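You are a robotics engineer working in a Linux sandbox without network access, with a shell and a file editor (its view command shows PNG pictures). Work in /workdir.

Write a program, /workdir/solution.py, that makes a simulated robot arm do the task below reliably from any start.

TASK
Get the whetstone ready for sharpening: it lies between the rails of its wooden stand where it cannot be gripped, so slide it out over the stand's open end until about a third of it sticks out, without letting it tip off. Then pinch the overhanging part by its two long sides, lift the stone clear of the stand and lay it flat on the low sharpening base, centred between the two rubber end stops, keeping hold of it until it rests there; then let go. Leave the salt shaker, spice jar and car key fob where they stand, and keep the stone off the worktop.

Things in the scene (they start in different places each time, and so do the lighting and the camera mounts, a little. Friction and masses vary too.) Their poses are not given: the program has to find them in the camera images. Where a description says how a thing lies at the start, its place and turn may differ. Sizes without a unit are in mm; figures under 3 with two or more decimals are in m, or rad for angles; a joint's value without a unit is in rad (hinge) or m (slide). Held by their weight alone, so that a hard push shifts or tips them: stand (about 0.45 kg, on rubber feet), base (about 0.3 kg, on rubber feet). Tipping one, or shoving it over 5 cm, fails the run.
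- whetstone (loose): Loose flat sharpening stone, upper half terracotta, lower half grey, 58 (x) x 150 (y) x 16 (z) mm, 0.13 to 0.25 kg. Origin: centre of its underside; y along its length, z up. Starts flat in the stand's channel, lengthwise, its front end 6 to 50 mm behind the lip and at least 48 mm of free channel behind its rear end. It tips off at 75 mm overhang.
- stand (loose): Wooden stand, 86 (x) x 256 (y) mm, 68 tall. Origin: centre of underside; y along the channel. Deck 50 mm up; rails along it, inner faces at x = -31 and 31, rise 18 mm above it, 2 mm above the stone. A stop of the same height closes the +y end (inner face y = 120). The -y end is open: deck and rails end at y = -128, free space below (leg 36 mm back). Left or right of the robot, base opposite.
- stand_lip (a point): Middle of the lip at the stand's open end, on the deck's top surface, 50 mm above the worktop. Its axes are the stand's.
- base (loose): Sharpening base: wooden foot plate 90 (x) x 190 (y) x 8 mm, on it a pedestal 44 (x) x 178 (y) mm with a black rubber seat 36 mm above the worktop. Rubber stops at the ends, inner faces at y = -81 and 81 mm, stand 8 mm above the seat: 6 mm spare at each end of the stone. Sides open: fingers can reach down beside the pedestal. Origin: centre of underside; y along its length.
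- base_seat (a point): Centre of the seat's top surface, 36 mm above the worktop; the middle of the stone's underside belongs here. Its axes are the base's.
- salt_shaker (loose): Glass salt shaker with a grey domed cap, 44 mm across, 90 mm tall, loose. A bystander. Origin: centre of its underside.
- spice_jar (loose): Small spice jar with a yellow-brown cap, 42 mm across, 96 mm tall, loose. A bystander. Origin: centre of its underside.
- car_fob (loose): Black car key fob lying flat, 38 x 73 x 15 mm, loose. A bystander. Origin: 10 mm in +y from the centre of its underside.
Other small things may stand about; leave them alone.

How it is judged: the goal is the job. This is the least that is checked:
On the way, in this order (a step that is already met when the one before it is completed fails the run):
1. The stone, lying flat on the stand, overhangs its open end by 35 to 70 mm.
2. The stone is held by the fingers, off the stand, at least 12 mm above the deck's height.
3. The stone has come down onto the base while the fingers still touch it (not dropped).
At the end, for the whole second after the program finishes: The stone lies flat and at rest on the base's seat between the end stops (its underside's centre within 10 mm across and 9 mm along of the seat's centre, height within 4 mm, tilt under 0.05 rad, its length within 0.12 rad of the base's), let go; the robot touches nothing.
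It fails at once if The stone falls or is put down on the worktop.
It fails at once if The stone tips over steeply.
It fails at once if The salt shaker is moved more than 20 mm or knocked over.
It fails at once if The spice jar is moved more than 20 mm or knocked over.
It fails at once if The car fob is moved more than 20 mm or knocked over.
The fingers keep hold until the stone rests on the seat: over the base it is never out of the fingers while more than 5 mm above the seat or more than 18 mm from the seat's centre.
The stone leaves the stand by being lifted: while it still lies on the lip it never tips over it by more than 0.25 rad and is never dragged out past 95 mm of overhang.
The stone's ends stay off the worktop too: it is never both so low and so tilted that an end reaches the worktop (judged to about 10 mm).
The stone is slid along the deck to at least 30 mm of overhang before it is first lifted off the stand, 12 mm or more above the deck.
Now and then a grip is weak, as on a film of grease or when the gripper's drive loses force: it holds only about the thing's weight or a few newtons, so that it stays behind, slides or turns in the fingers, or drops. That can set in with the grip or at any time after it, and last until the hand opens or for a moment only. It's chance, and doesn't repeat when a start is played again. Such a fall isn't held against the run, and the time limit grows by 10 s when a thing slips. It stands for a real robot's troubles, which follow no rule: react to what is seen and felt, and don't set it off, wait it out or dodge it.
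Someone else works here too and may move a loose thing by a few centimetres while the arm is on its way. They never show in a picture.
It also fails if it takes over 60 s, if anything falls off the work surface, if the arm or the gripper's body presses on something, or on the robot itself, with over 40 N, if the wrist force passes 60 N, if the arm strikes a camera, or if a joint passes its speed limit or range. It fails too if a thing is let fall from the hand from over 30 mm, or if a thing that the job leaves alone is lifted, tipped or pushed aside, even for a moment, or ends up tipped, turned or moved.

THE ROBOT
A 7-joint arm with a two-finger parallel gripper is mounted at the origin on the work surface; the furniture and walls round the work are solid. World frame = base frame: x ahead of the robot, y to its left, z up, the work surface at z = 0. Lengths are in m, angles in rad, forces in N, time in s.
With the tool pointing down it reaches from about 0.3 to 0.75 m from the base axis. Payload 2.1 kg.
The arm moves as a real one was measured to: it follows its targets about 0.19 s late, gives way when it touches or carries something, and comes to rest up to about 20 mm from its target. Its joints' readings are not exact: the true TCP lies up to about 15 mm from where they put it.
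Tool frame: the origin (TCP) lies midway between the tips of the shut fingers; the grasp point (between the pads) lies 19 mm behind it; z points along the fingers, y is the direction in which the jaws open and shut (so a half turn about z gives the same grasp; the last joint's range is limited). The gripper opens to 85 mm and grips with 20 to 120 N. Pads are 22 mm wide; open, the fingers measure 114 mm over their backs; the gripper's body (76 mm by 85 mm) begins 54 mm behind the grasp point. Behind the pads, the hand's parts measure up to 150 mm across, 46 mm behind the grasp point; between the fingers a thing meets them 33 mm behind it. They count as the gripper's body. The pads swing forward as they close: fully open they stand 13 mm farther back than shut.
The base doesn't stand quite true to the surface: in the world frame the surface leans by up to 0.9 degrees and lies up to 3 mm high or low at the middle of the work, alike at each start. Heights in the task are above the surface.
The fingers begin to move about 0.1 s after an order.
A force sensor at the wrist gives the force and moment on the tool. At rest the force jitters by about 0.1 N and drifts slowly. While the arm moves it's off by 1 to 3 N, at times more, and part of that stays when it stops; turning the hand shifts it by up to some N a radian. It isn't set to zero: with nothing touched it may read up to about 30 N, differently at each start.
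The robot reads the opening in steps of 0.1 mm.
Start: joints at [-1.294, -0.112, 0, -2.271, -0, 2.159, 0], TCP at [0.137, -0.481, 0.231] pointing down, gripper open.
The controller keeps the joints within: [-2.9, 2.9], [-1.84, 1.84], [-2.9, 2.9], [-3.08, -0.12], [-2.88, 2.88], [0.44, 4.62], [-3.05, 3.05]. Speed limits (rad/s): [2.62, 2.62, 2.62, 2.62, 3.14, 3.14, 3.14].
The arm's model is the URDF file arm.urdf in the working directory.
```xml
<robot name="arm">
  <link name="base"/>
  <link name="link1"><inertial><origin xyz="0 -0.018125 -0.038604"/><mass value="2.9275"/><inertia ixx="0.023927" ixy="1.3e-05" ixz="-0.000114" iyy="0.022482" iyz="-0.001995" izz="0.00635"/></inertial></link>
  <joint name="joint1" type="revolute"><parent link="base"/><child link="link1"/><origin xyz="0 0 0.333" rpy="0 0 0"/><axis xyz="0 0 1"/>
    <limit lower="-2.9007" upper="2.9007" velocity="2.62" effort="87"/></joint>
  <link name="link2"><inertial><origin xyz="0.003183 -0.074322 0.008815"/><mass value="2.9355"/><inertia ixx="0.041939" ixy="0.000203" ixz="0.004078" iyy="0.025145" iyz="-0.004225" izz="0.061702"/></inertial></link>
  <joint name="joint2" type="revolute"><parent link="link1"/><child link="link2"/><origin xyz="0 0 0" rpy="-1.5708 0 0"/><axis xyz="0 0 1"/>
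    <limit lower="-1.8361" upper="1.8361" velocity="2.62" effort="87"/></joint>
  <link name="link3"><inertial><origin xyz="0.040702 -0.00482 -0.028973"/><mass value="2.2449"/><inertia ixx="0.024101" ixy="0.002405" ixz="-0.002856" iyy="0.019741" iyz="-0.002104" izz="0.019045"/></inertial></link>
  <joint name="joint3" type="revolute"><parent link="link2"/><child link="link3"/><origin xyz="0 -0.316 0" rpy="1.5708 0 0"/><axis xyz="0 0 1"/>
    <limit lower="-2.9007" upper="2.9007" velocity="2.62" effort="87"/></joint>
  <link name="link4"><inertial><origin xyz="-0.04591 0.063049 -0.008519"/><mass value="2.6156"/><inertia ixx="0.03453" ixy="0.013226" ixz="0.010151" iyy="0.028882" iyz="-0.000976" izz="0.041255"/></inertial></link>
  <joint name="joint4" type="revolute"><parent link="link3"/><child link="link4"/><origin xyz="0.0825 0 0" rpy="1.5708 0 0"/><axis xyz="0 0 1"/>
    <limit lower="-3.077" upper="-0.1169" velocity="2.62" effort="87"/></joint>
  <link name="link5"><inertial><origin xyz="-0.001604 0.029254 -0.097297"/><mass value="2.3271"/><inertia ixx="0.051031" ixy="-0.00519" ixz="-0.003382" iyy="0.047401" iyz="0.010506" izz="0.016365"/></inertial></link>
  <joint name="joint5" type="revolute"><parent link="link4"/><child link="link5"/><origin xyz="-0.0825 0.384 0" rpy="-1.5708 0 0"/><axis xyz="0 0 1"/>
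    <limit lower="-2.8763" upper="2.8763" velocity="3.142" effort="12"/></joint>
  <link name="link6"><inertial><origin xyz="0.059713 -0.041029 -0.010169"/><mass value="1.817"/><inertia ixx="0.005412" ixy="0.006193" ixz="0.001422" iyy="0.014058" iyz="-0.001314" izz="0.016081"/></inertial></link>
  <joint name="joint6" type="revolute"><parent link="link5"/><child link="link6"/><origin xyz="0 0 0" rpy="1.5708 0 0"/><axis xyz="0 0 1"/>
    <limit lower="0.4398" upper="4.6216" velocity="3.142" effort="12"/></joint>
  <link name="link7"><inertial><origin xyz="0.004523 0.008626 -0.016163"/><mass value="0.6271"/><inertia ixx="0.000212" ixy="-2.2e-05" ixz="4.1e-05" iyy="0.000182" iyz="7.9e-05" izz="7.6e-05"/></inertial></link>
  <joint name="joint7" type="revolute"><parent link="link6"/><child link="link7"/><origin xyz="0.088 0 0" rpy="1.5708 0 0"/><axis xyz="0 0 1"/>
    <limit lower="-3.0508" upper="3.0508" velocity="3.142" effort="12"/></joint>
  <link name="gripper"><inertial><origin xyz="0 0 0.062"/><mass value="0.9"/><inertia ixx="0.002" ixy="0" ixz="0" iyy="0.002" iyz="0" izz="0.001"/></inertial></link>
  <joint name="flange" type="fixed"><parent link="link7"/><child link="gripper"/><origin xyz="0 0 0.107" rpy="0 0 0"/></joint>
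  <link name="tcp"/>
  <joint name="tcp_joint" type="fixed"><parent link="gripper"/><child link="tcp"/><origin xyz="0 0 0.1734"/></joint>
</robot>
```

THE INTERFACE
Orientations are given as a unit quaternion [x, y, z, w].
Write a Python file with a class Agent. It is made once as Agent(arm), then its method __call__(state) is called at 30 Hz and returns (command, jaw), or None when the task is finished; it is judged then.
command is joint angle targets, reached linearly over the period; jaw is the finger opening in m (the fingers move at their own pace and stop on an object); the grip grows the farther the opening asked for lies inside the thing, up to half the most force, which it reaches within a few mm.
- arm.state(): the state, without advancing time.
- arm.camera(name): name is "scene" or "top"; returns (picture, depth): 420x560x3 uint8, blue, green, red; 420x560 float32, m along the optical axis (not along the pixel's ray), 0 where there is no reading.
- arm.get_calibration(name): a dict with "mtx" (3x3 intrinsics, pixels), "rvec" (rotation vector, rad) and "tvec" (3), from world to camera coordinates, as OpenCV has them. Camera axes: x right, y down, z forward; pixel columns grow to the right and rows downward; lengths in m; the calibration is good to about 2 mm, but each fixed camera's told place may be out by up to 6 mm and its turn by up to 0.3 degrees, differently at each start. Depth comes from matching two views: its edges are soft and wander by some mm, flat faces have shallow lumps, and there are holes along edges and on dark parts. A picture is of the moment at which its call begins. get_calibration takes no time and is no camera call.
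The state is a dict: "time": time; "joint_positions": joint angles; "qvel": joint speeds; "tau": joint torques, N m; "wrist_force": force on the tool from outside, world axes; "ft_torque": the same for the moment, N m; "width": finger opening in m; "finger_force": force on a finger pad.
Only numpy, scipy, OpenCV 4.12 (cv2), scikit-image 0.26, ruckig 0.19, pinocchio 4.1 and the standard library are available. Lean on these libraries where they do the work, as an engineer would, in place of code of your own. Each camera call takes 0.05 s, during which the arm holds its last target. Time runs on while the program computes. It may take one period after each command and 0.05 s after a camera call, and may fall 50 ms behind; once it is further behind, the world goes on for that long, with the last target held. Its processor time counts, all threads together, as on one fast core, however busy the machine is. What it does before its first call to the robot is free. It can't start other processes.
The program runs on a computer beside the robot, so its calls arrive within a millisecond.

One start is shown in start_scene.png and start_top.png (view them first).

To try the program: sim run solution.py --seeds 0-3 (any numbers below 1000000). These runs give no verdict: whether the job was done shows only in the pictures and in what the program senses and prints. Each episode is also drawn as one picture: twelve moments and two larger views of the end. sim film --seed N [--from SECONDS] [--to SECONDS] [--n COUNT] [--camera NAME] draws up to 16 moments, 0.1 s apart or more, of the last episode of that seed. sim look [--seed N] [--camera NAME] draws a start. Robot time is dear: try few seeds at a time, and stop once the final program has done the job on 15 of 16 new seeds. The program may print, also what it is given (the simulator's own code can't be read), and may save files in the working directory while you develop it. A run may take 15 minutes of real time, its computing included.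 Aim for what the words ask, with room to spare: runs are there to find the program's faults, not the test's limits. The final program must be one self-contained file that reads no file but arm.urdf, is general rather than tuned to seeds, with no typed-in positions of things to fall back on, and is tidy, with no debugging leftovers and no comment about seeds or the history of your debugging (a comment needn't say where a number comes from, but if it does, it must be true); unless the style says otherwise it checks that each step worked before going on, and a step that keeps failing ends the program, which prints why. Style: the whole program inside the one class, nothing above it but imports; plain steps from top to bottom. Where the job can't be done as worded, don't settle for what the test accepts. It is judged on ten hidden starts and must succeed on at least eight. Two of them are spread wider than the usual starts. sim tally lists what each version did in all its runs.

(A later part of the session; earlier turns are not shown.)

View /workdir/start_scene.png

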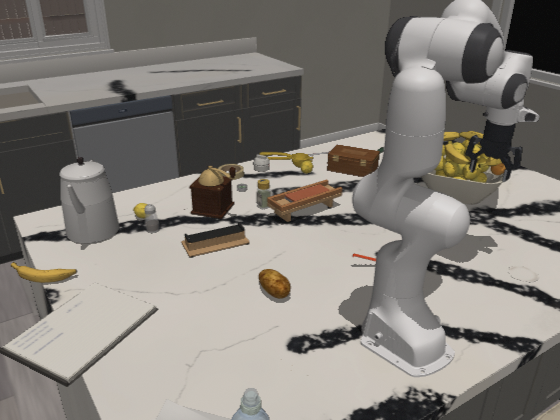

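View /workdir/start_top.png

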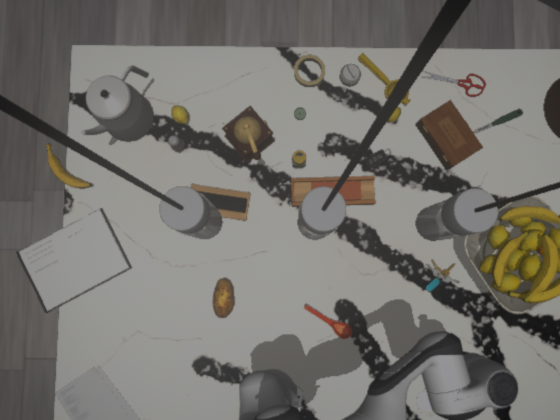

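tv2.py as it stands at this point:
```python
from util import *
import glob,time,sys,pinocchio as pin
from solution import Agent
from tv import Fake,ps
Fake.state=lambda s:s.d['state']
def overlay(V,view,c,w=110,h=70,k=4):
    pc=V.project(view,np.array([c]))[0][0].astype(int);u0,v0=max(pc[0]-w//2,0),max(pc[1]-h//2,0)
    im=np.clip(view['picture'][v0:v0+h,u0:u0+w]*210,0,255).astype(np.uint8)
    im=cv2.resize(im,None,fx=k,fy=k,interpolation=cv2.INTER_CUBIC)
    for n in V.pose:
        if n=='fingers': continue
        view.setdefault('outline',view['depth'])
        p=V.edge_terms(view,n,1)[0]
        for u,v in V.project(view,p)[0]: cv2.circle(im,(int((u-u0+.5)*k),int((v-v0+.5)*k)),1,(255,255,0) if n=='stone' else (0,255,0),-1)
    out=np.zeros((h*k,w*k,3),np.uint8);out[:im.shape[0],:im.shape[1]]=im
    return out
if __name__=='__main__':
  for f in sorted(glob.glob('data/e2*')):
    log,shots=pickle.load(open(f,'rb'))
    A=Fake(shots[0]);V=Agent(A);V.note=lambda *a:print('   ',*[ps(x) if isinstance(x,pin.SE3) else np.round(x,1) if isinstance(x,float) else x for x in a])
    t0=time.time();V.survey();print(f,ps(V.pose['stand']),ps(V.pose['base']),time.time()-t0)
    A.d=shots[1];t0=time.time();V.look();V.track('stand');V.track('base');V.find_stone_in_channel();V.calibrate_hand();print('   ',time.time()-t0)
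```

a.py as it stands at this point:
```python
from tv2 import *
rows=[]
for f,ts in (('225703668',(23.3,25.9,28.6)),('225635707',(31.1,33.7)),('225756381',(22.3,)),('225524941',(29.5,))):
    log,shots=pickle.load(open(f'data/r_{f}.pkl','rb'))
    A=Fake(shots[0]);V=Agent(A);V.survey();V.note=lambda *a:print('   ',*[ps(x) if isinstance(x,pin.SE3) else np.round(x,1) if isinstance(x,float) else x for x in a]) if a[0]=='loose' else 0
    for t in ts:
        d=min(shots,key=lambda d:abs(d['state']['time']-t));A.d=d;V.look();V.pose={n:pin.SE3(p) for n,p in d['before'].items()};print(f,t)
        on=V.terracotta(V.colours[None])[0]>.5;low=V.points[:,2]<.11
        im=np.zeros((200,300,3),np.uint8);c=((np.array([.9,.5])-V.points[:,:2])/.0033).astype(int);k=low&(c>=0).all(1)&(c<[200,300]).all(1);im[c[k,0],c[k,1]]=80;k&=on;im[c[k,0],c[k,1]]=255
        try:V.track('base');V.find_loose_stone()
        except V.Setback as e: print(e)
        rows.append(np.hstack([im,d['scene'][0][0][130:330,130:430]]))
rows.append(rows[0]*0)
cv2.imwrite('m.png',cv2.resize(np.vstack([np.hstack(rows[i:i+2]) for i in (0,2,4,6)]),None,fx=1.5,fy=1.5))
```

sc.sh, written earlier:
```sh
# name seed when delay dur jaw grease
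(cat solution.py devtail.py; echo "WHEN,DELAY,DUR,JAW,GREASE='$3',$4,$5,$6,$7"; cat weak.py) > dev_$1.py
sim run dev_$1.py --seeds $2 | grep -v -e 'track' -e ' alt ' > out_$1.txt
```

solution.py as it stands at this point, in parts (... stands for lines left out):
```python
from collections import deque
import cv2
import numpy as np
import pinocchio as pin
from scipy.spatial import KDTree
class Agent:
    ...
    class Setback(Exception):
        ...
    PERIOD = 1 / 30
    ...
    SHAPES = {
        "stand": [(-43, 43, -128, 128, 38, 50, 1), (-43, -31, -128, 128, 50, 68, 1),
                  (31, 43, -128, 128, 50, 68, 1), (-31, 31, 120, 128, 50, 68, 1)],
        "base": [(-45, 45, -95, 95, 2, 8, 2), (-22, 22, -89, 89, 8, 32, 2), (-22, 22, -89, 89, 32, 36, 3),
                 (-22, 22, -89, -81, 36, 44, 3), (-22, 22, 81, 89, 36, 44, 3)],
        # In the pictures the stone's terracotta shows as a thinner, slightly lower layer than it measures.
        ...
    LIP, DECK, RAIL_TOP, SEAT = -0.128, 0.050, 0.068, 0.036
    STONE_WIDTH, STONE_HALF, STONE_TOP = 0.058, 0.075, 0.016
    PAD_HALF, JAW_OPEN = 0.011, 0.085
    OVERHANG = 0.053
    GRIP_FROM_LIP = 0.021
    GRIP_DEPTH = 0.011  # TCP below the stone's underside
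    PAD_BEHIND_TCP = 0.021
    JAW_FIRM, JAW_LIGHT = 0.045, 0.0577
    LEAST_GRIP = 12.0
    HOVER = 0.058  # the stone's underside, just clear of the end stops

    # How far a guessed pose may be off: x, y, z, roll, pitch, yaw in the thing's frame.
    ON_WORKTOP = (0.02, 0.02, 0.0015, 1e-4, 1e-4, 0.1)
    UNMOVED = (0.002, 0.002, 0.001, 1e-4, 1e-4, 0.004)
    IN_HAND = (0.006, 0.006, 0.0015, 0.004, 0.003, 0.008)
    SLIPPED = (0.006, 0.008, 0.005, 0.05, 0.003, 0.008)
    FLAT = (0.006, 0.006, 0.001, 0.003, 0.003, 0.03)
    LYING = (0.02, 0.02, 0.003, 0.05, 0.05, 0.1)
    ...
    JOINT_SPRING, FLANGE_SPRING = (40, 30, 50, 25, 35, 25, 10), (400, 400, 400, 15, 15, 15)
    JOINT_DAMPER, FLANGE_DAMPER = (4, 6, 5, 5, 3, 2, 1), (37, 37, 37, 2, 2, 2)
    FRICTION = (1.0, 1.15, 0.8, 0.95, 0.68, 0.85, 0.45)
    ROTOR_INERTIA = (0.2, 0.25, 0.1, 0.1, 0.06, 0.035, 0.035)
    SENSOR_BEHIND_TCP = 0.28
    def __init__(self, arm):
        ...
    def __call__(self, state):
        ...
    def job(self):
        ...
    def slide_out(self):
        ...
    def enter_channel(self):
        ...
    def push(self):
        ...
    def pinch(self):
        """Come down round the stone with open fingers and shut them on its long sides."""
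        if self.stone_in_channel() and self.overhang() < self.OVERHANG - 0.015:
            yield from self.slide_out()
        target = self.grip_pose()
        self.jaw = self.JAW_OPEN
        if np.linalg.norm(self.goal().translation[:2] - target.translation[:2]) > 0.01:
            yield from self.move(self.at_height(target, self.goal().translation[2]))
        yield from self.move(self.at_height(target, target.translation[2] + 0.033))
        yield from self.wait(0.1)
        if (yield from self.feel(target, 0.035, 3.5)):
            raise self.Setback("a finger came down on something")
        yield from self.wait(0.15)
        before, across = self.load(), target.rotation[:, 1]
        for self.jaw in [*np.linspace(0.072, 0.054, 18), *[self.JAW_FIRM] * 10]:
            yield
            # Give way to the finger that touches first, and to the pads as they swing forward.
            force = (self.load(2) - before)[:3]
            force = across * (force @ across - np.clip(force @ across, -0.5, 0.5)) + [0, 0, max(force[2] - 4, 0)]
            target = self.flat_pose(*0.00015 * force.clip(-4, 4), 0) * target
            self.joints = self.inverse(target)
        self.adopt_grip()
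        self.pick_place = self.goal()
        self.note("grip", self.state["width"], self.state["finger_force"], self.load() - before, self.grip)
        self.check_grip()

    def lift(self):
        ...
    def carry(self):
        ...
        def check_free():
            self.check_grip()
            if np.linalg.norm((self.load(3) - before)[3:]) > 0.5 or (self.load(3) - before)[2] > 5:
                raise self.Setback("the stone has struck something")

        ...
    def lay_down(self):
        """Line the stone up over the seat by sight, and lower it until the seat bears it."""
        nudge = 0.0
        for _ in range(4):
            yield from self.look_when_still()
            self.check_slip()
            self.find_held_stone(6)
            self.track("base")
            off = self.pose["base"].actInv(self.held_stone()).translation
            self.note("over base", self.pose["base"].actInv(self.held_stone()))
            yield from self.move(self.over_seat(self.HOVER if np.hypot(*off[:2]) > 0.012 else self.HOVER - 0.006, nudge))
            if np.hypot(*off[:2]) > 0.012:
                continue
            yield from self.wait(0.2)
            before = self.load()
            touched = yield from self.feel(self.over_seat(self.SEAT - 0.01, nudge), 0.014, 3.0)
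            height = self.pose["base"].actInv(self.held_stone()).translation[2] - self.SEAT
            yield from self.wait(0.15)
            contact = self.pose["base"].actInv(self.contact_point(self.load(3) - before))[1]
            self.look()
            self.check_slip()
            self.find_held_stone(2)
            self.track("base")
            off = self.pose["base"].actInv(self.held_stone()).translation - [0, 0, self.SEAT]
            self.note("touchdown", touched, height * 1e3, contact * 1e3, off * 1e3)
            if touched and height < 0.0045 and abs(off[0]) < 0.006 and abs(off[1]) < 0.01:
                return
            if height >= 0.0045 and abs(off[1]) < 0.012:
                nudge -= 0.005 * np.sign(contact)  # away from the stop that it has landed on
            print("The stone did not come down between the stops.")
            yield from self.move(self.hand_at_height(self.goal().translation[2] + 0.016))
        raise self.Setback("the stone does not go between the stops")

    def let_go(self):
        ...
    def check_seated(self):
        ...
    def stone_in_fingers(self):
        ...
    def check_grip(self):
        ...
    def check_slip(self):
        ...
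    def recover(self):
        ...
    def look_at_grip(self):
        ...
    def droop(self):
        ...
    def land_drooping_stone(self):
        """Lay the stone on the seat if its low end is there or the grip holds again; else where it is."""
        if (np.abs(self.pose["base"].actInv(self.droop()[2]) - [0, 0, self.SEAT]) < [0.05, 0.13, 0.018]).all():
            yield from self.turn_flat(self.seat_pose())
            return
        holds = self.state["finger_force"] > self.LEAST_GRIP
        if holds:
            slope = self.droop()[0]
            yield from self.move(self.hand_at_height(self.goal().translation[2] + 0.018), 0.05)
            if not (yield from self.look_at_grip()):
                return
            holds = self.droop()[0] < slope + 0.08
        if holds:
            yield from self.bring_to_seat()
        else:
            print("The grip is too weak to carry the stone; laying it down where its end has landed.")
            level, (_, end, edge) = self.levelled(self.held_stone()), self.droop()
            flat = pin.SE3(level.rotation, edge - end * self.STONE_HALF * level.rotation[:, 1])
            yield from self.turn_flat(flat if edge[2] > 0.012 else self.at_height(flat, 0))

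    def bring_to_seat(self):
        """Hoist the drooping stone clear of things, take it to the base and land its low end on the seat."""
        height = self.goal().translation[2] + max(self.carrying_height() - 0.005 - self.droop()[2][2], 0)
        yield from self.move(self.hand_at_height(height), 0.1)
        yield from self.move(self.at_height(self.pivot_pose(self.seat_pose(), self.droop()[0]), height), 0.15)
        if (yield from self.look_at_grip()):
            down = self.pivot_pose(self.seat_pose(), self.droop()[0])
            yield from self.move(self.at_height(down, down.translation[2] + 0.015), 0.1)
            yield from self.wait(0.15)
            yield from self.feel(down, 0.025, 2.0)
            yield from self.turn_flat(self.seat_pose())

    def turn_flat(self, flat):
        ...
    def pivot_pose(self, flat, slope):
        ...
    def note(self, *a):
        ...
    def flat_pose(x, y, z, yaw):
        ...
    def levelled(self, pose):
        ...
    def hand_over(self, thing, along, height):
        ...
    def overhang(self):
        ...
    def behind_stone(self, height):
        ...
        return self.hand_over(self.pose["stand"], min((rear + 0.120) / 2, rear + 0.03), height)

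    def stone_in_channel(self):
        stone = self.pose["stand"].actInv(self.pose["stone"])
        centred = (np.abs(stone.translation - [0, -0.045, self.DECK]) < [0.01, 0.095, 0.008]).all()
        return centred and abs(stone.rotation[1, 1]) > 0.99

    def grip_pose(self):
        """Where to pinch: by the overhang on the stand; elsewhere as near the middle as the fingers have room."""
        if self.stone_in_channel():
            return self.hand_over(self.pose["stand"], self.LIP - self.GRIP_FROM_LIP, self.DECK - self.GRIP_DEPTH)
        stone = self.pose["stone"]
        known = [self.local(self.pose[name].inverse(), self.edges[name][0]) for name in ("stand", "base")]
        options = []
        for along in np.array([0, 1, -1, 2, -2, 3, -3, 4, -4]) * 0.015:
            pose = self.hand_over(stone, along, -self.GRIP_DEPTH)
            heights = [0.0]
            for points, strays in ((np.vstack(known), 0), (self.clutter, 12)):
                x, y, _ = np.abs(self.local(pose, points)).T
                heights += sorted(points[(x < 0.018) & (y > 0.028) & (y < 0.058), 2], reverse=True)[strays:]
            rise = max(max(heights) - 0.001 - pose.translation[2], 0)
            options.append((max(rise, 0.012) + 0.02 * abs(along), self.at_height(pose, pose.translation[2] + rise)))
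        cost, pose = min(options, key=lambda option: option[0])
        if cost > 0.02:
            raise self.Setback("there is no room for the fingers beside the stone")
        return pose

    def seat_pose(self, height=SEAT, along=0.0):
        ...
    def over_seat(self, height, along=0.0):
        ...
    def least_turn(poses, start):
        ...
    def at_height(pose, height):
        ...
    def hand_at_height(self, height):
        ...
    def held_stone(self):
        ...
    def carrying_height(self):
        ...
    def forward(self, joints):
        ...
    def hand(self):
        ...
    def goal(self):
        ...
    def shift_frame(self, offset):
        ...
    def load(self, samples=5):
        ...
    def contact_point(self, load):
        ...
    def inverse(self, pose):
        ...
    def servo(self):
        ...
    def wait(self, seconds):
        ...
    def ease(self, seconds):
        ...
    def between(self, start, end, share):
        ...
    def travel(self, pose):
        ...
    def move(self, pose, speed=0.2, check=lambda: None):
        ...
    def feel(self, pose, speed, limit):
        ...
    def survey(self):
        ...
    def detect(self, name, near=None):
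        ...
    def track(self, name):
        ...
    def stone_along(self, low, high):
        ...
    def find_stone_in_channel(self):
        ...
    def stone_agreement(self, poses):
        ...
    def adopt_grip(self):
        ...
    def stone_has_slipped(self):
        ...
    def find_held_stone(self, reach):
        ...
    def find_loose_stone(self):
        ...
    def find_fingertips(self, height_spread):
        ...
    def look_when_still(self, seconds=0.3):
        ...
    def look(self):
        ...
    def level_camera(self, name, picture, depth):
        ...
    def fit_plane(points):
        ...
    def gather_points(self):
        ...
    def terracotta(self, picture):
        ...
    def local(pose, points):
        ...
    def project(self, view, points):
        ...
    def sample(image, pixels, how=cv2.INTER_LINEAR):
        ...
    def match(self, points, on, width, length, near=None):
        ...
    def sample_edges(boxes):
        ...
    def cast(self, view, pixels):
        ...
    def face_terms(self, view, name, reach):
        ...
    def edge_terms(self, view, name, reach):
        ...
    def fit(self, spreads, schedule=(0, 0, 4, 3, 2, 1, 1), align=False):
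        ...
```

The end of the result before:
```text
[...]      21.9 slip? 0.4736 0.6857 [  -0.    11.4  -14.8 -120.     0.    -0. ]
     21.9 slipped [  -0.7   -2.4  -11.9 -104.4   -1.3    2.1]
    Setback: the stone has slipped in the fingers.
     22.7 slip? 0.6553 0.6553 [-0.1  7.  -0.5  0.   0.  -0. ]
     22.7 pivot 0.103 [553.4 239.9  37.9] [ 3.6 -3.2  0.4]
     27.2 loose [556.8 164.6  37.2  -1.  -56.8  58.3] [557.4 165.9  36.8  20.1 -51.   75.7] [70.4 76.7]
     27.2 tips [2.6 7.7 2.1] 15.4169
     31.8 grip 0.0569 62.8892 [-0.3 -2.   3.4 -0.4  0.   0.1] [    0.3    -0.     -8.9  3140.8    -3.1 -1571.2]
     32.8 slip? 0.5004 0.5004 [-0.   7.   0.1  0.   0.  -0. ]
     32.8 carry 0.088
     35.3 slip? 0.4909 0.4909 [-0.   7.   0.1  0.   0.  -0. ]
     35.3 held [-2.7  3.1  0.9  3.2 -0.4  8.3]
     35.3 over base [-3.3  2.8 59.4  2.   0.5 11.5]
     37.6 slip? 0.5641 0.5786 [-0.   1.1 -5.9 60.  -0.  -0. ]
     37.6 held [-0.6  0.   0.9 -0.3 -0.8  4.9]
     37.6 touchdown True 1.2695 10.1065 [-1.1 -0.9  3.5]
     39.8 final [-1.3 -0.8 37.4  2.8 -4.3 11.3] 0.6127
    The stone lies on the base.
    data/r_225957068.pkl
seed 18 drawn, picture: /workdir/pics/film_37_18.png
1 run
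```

```bash
cd /workdir; cat > a.py <<'E'
from tv2 import *
for f,t0 in (('226099741',15.5),('226041552',26.8)):
    log,_=pickle.load(open(f'data/r_{f}.pkl','rb'));print([(round(l[0]['time'],2),round(l[3]*1e3,1),round(l[0]['width']*1e3,1),round(l[0]['finger_force'])) for l in log if t0<l[0]['time']<t0+1.0])
tips=[]
for f in sorted(glob.glob('data/r_*'))[-20:]:
    log,shots=pickle.load(open(f,'rb'))
    A=Fake(shots[0]);V=Agent(A);V.survey();d=shots[1];A.d=d;V.look();V.pose={'shut tips':pin.SE3([x for x in d['fits'] if 'shut tips' in x[0]][0][1]['shut tips'])};T=V.pose['shut tips']
    v=V.views[0];o=overlay(V,dict(v,picture=np.sqrt(v['picture'])),T.act(np.array([0,0,-.015])),24,30,7)
    v2=dict(v,picture=np.dstack([np.clip((v['depth']-V.project(v,T.translation[None])[1])/.1+.5,0,1.2)]*3).astype(np.float32))
    tips.append(np.vstack([o,overlay(V,v2,T.act(np.array([0,0,-.015])),24,30,7)]))
cv2.imwrite('m.png',np.vstack([np.hstack(tips[:10]),np.hstack(tips[10:])]))
E
python3 a.py
```

View /workdir/m.png

```text
[(15.53, np.float64(63.5), 67.9, 0), (15.56, np.float64(62.5), 66.8, 0), (15.59, np.float64(61.4), 65.8, 0), (15.62, np.float64(60.4), 64.8, 0), (15.66, np.float64(59.3), 63.6, 0), (15.69, np.float64(58.2), 62.6, 1), (15.72, np.float64(57.2), 61.6, 1), (15.76, np.float64(56.1), 60.5, 1), (15.79, np.float64(55.1), 59.4, 1), (15.82, np.float64(54.0), 58.5, 10), (15.86, 45.0, 57.8, 32), (15.89, 45.0, 57.2, 58), (15.93, 45.0, 57.0, 65), (15.96, 45.0, 57.0, 65), (15.99, 45.0, 57.0, 65), (16.02, 45.0, 57.0, 65), (16.06, 45.0, 56.9, 67), (16.09, 45.0, 56.9, 67), (16.12, 45.0, 57.6, 29), (16.16, 45.0, 57.7, 21), (16.19, 45.0, 57.7, 20), (16.23, 45.0, 57.7, 62), (16.26, 45.0, 57.7, 62), (16.29, 45.0, 57.7, 62), (16.32, 45.0, 57.7, 62), (16.36, 45.0, 57.6, 62), (16.39, 45.0, 57.9, 62), (16.43, 45.0, 57.9, 62), (16.46, 45.0, 57.9, 62), (16.49, 45.0, 57.9, 62)]
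[(26.82, np.float64(63.5), 67.9, 0), (26.86, np.float64(62.5), 66.8, 0), (26.89, np.float64(61.4), 65.8, 0), (26.93, np.float64(60.4), 64.8, 0), (26.96, np.float64(59.3), 63.6, 1), (26.99, np.float64(58.2), 62.6, 1), (27.02, np.float64(57.2), 61.6, 1), (27.06, np.float64(56.1), 60.5, 1), (27.09, np.float64(55.1), 59.4, 0), (27.12, np.float64(54.0), 58.4, 0), (27.16, 45.0, 57.7, 23), (27.19, 45.0, 57.1, 51), (27.23, 45.0, 56.9, 63), (27.26, 45.0, 56.9, 63), (27.29, 45.0, 56.9, 63), (27.32, 45.0, 56.9, 63), (27.36, 45.0, 56.8, 63), (27.39, 45.0, 56.8, 64), (27.43, 45.0, 57.1, 51), (27.46, 45.0, 57.6, 22), (27.49, 45.0, 57.7, 18), (27.52, 45.0, 57.7, 17), (27.56, 45.0, 57.7, 17), (27.59, 45.0, 57.7, 17), (27.62, 45.0, 57.7, 17), (27.66, 45.0, 57.7, 17), (27.69, 45.0, 57.7, 17), (27.73, 45.0, 57.7, 17), (27.76, 45.0, 57.7, 17), (27.79, 45.0, 57.7, 16)]
```

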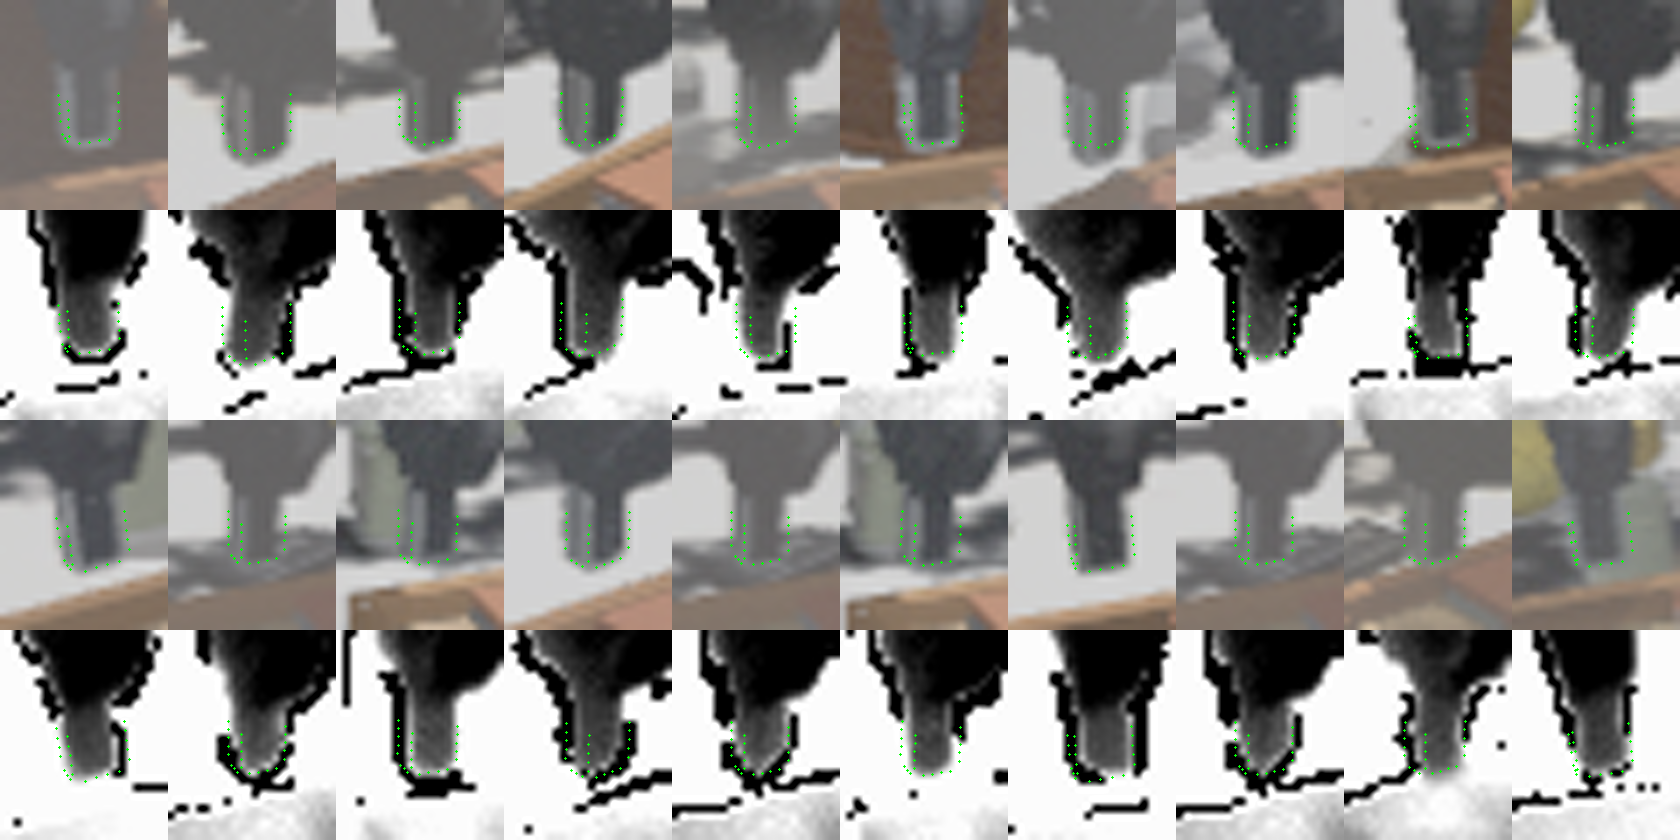

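```bash
cd /workdir; python3 - <<'E'
exec(open('ed.py').read())
rep('LEAST_GRIP = 12.0','LEAST_GRIP = 30.0')
sub('''        holds = self.state["finger_force"]''','''    def bring_to_seat''','''        slope = self.droop()[0]
        yield from self.move(self.hand_at_height(self.goal().translation[2] + 0.018), 0.05)
        if not (yield from self.look_at_grip()):
            return
        level, (new_slope, end, edge) = self.levelled(self.held_stone()), self.droop()
        below = np.vstack([self.fixtures(), self.clutter, [*edge[:2], 0]])
        resting = edge[2] < below[np.linalg.norm(below[:, :2] - edge[:2], axis=1) < 0.04, 2].max() + 0.015
        if resting and new_slope > slope + 0.08:
            print("The grip is too weak to carry the stone; laying it down where its end has landed.")
            flat = pin.SE3(level.rotation, edge - end * self.STONE_HALF * level.rotation[:, 1])
            yield from self.turn_flat(flat if edge[2] > 0.015 else self.at_height(flat, 0))
        else:
            yield from self.bring_to_seat()

''')
rep('''        known = [self.local(self.pose[name].inverse(), self.edges[name][0]) for name in ("stand", "base")]
''','')
rep('(np.vstack(known), 0)','(self.fixtures(), 0)')
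rep('''    def grip_pose(self)''','''    def fixtures(self):
        """Points along the edges of the stand and the base."""
        return np.vstack([self.local(self.pose[name].inverse(), self.edges[name][0]) for name in ("stand", "base")])

    def grip_pose(self)''')
rep('''        self.check_grip()
        if self.stone_has_slipped():''','''        if not self.stone_in_fingers() or self.stone_has_slipped():''')
sub('''            if touched and height < 0.0045''','''            print("The stone did not come''','''            on_stop = height > (0.0065 if abs(off[1]) < 0.0035 else 0.0035)
            if touched and not on_stop and abs(off[0]) < 0.006 and abs(off[1]) < 0.01:
                return
            if on_stop:
                # The stone is at least 7 mm off towards that stop: aim away by what the camera failed to see.
                nudge = np.clip(off[1] - side * max(0.007, side * off[1]), -0.008, 0.008)
''')
rep('''contact = self.pose["base"].actInv(self.contact_point(self.load(3) - before))[1]''','''side = np.sign(self.pose["base"].actInv(self.contact_point(self.load(3) - before))[1])''')
rep('contact * 1e3','side')
save()
E
cat > bias.py <<'E'

    def find_held_stone(s, reach):
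        super().find_held_stone(reach)
        s.shift_frame(s.pose['base'].rotation[:, 1] * BIAS * (1 if reach > 3 else .7))
E
(cat solution.py devtail.py bias.py; echo BIAS=.009) > dev_F.py; (cat solution.py devtail.py bias.py; echo BIAS=-.009) > dev_G.py
sim run dev_F.py --seeds 24 | grep -v -e track -e ' alt ' -e slip; sim run dev_G.py --seeds 25 | grep -v -e track -e ' alt ' -e slip
sh sc.sh B 7 carry .55 99 .012 1; sh sc.sh D 13 carry .95 .5 .0595 0;  tail -n +1 out_[BD].txt | grep -v 'real f'
```

```text
seed 24: ran (48.5 s, 3.07 s of it while the program computed)
  peaks (forces smoothed over 0.04 s; joint_speed as a share of its limit): {'wrist_N': 7.67, 'joint_speed': 0.65}; upsets: ['base was moved 35 mm at 3.7 s']
  printed:
      4.5 overhang -38.0
      4.5 tips [-9.6 12.  -3.6] 33.6757
      6.7 deck True -3.6427
     10.0 pushed 52.911
     12.8 overhang 48.0
     16.0 grip 0.0573 62.4498 [-0.  -0.5  0.9 -0.   0.1 -0. ] [  -48.6    -0.    -10.4 -3140.4     0.3 -1571.1]
     17.0 carry 0.088
     21.0 held [-0.2 -5.2 -2.8 -3.9 -0.9 20.9]
     21.0 over base [ 0.7  3.1 55.  -5.7  0.  22.6]
     23.0 held [  0.1 -11.2  -0.7  -2.6  -1.   23.8]
     23.0 touchdown True 5.7019 -1.0 [ 0.2 -4.8  5.5]
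    The stone did not come down between the stops.
     24.2 held [ 1.1 -4.3  0.5 -2.9 -0.3  5.6]
     24.2 over base [ 1.5  0.3 57.4 -4.5 -2.1 30.6]
     26.1 held [ -0.9 -11.1  -0.1  -4.1  -1.2   5. ]
     26.1 touchdown True 6.3139 -1.0 [-1.2 -2.7  6.4]
     28.4 final [-2.5 -9.  41.6 -4.8 -1.3 29.1] 0.8106
    Setback: the stone is not on the middle of the seat.
     31.1 loose [ 461.4  252.6   40.8  -36.6  -25.6 -189.2] [ 461.7  252.4   40.6  -40.9  -25.5 -196.3] [71.5 74.7]
     31.1 tips [ 1.4 -1.   4.2] 36.2284
     35.8 grip 0.057 65.5619 [0.1 0.5 1.7 0.1 0.1 0. ] [    0.3     0.    -10.6  3141.1    -0.1 -1570.7]
     36.8 carry 0.088
     39.2 held [ 0.9  1.4 -0.9 -4.5 -1.3  1.1]
     39.2 over base [ 0.9 10.2 57.9 -5.6 -0.5 -3.5]
     41.2 held [-0.2 -9.6  0.3 -2.8 -1.4  4.1]
     41.2 touchdown True 7.1259 -1.0 [ 0.6 -3.   7.7]
    The stone did not come down between the stops.
     42.4 held [ 0.1 -5.8  0.1 -2.1 -0.9 -4.9]
     42.4 over base [ 0.6  0.1 57.8 -4.3 -3.2 -3.7]
     44.8 held [ -0.5 -10.    0.3  -0.2  -1.1   3.9]
     44.8 touchdown True 0.3452 1.0 [-0.5  0.5  1.5]
     47.0 final [-0.3 -5.4 37.   0.2 -2.8  2.4] 1.0299
    The stone lies on the base.
    data/r_226267549.pkl
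seed 24 drawn, picture: /workdir/pics/film_40_24.png
1 run
seed 25: ran (38.7 s, 2.03 s of it while the program computed)
  peaks (forces smoothed over 0.04 s; joint_speed as a share of its limit): {'wrist_N': 7.39, 'joint_speed': 0.62}
  printed:
      4.5 overhang -39.0
      4.5 tips [-17.1   0.8   0.1] -0.2923
      6.4 deck True -12.7501
    The fingertips missed the channel.
      9.5 overhang -39.0
      9.5 tips [  2.4  -1.4 -10.4] 24.7171
     11.8 deck True -2.4837
     15.1 pushed 52.8788
     18.0 overhang 53.0
     21.1 grip 0.0579 9.9562 [-0.5  0.3  0.6  0.   0.1  0.1] [  -42.9    -0.    -10.5 -3141.1    -0.1 -1570.4]
    Setback: the grip has lost its force.
     24.4 loose [547.8 -73.8  50.8  13.5   7.7 -63.7] [549.8 -74.   50.6  15.8  12.6 -95.5] [66.4 64.6]
     24.4 overhang 53.0
     24.4 tips [ 6.  -1.7 -0.1] 29.1579
     28.3 grip 0.057 63.5327 [-0.1  0.1  0.5 -0.  -0.2 -0. ] [  -42.9     0.     -9.8 -3141.     -2.3 -1570.4]
     29.3 carry 0.088
     32.7 held [ 7.1 -3.1 -3.2 -0.8  0.3 -1.4]
     32.7 over base [ 5.9 -8.8 54.6  0.7  1.3 -2.2]
     35.0 held [-1.   7.7  0.3  2.2 -0.9 -6.6]
     35.0 touchdown True 4.3916 1.0 [ 2.2 -2.3  4. ]
     37.3 final [  0.3   6.6  38.9   2.1  -0.1 -30. ] 0.402
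    The stone lies on the base.
    data/r_226333530.pkl
seed 25 drawn, picture: /workdir/pics/film_41_25.png
1 run
==> out_B.txt <==
seed 7: ran (52.28 s, 3.01 s of it while the program computed)
  peaks (forces smoothed over 0.04 s; joint_speed as a share of its limit): {'wrist_N': 13.79, 'joint_speed': 0.65}
  printed:
      4.4 overhang -21.0
      4.4 tips [-11.9   9.8  -8.2] 15.9326
      6.7 deck True -2.38
      9.7 pushed 52.6051
     12.5 overhang 49.0
     15.7 grip 0.057 65.0976 [-0.  -0.   0.9 -0.   0.1  0. ] [  -46.9     0.    -10.2 -3141.3    -0.2 -1569.7]
     16.6 slip? 0.5425 0.5798 [  0.   -0.8  -4.  -60.    0.    0. ]
     16.6 carry 0.088
    Setback: the stone has struck something.
     19.5 slip? -0.5695 -0.0673 [   0.   -56.6   85.4 1620.     0.     0. ]
     22.3 loose [528.4 145.5  90.3  -6.4 -16.  157.2] [ 527.8   21.9   40.1 -470.2   77.7  127.3] [-100.    79.3]
     22.3 tips [-1.  -2.7  0.6] 20.95
     27.3 grip 0.0569 62.9241 [-0.7  0.5  3.4 -0.2  0.2 -0.1] [   -0.      0.    -10.  -3141.6    -2.4 -1569.8]
     28.2 slip? 1.0138 1.0138 [-0.  0. -7.  0.  0. -0.]
     28.2 carry 0.088
    Setback: the grip has lost its force.
     30.1 slip? 0.89 0.89 [ -0.   0. -13.   0.   0.  -0.]
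     31.2 slip? 0.9 0.9 [ -0.  -0. -13.   0.   0.  -0.]
     33.4 slip? 0.4495 0.4495 [ -0.   7. -13.   0.   0.  -0.]
     35.0 pivot 0.0004 [537.8 113.6  44.3] [-0.   0.   7.1]
     39.0 loose [523.  189.4  37.8   9.7 -51.9 152.5] [523.1 189.4  37.7   9.8 -47.8 147. ] [66.7 68.7]
     39.0 tips [-3.1 -3.3 -1.6] 29.3215
     42.9 grip 0.0568 63.5017 [-0.2 -0.7  2.4 -0.1  0.1 -0. ] [   -0.1    -0.    -10.4 -3141.4    -0.7 -1571.2]
     43.9 slip? 0.5576 0.5716 [ -0.    6.3  -1.8 -60.    0.   -0. ]
     43.9 carry 0.088
     46.3 slip? 0.5776 0.5776 [-0.  -0.  -1.4  0.   0.  -0. ]
     46.3 held [ 1.3  0.6 -0.9  1.  -0.3  3.3]
     46.3 over base [ 1.6  0.6 57.  -0.1  0.7  3.5]
     48.6 slip? 0.6211 0.6211 [-0.   7.  -1.4  0.   0.  -0. ]
     48.6 held [-1.5 -0.1  1.  -0.6 -0.2 -4.7]
     48.6 touchdown True 1.3371 1.0 [-1.7 -0.1  2.5]
     50.9 final [ -1.3  -0.2  37.7   1.   -2.1 -16.9] 0.7909
    The stone lies on the base.
    data/r_226426738.pkl
seed 7 drawn, picture: /workdir/pics/film_42_7.png
1 run

==> out_D.txt <==
seed 13: ran (52.3 s, 3.0 s of it while the program computed)
  peaks (forces smoothed over 0.04 s; joint_speed as a share of its limit): {'wrist_N': 8.46, 'joint_speed': 0.65}; upsets: ['base was moved 32 mm at 18.7 s']
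  printed:
      4.4 overhang -19.0
      4.4 tips [-7.4  3.9 -5.5] 30.5958
      7.0 deck True 4.052
     10.0 pushed 52.8685
     12.8 overhang 46.0
     16.0 grip 0.057 63.4887 [-0.8  0.2  1.5  0.   0.3  0.1] [  -50.      0.    -10.6  3141.4    -1.9 -1571.2]
     16.9 slip? 0.6965 0.6965 [-0.   7.  -1.7 -0.   0.   0. ]
     16.9 carry 0.088
    Setback: the grip has lost its force.
     19.4 slip? -0.7154 0.377 [  -0.   -25.2  -53.3 -840.     0.     0. ]
     19.4 slipped [  -0.7  -24.1  -50.9 -695.1   -0.9    0.4]
     22.2 loose [ 526.8   42.8   37.4 -120.7    1.4 -291.6] [ 518.1   50.9   45.1 -575.  -110.4 -160.6] [-18.   53.3]
     22.2 tips [-0.3  0.1 -2.2] 14.5831
     27.2 grip 0.057 63.5605 [-1.5  0.3  3.  -0.4  0.4 -0.2] [    0.1    -0.    -10.4  3141.     -1.3 -1570. ]
     28.2 slip? 0.9531 0.9972 [ -0.    6.3  -1.8 -60.    0.   -0. ]
     28.2 carry 0.088
    Setback: the stone has struck something.
     30.4 slip? 0.7067 0.7067 [-0.   0.  -1.4  0.   0.  -0. ]
     31.5 slip? 0.7528 0.7528 [-0.  -0.  -1.4  0.   0.  -0. ]
     33.0 slip? 0.5844 0.5844 [-0.   0.  -1.4  0.   0.  -0. ]
     34.9 pivot 0.0003 [561.1 285.4  38.3] [0.  0.  1.1]
     39.0 loose [ 540.6  216.    37.2    2.4  -62.9 -259.2] [ 540.7  215.8   37.1    0.3  -60.9 -264.1] [ 99.3 100.2]
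     39.0 tips [0.1 0.6 1.1] 28.9751
     42.9 grip 0.0569 64.3815 [ 0.6 -1.2  1.9 -0.3 -0.1  0. ] [    0.3    -0.     -9.5  3140.7    -2.2 -1570.9]
     43.9 slip? 0.7183 0.7183 [-0.  -0.  -0.5  0.  -0.  -0. ]
     43.9 carry 0.088
     46.4 slip? 0.6619 0.6619 [-0.   0.  -0.5  0.   0.  -0. ]
     46.4 held [-1.3  2.1 -0.4 -0.3  0.7 -6.6]
     46.4 over base [-1.5  2.2 57.9 -1.1  1.4 -6.8]
     48.6 slip? 0.7184 0.7184 [-0.  -7.  -0.5  0.   0.  -0. ]
     48.6 held [-0.1 -1.2  0.1 -0.3  0.4  1.1]
     48.6 touchdown True 1.309 -1.0 [ 0.3 -1.   1.8]
     50.9 final [-0.2 -1.2 36.6 -0.2 -4.9 -1.5] 1.1376
    The stone lies on the base.
    data/r_226513268.pkl
seed 13 drawn, picture: /workdir/pics/film_43_13.png
1 run
```

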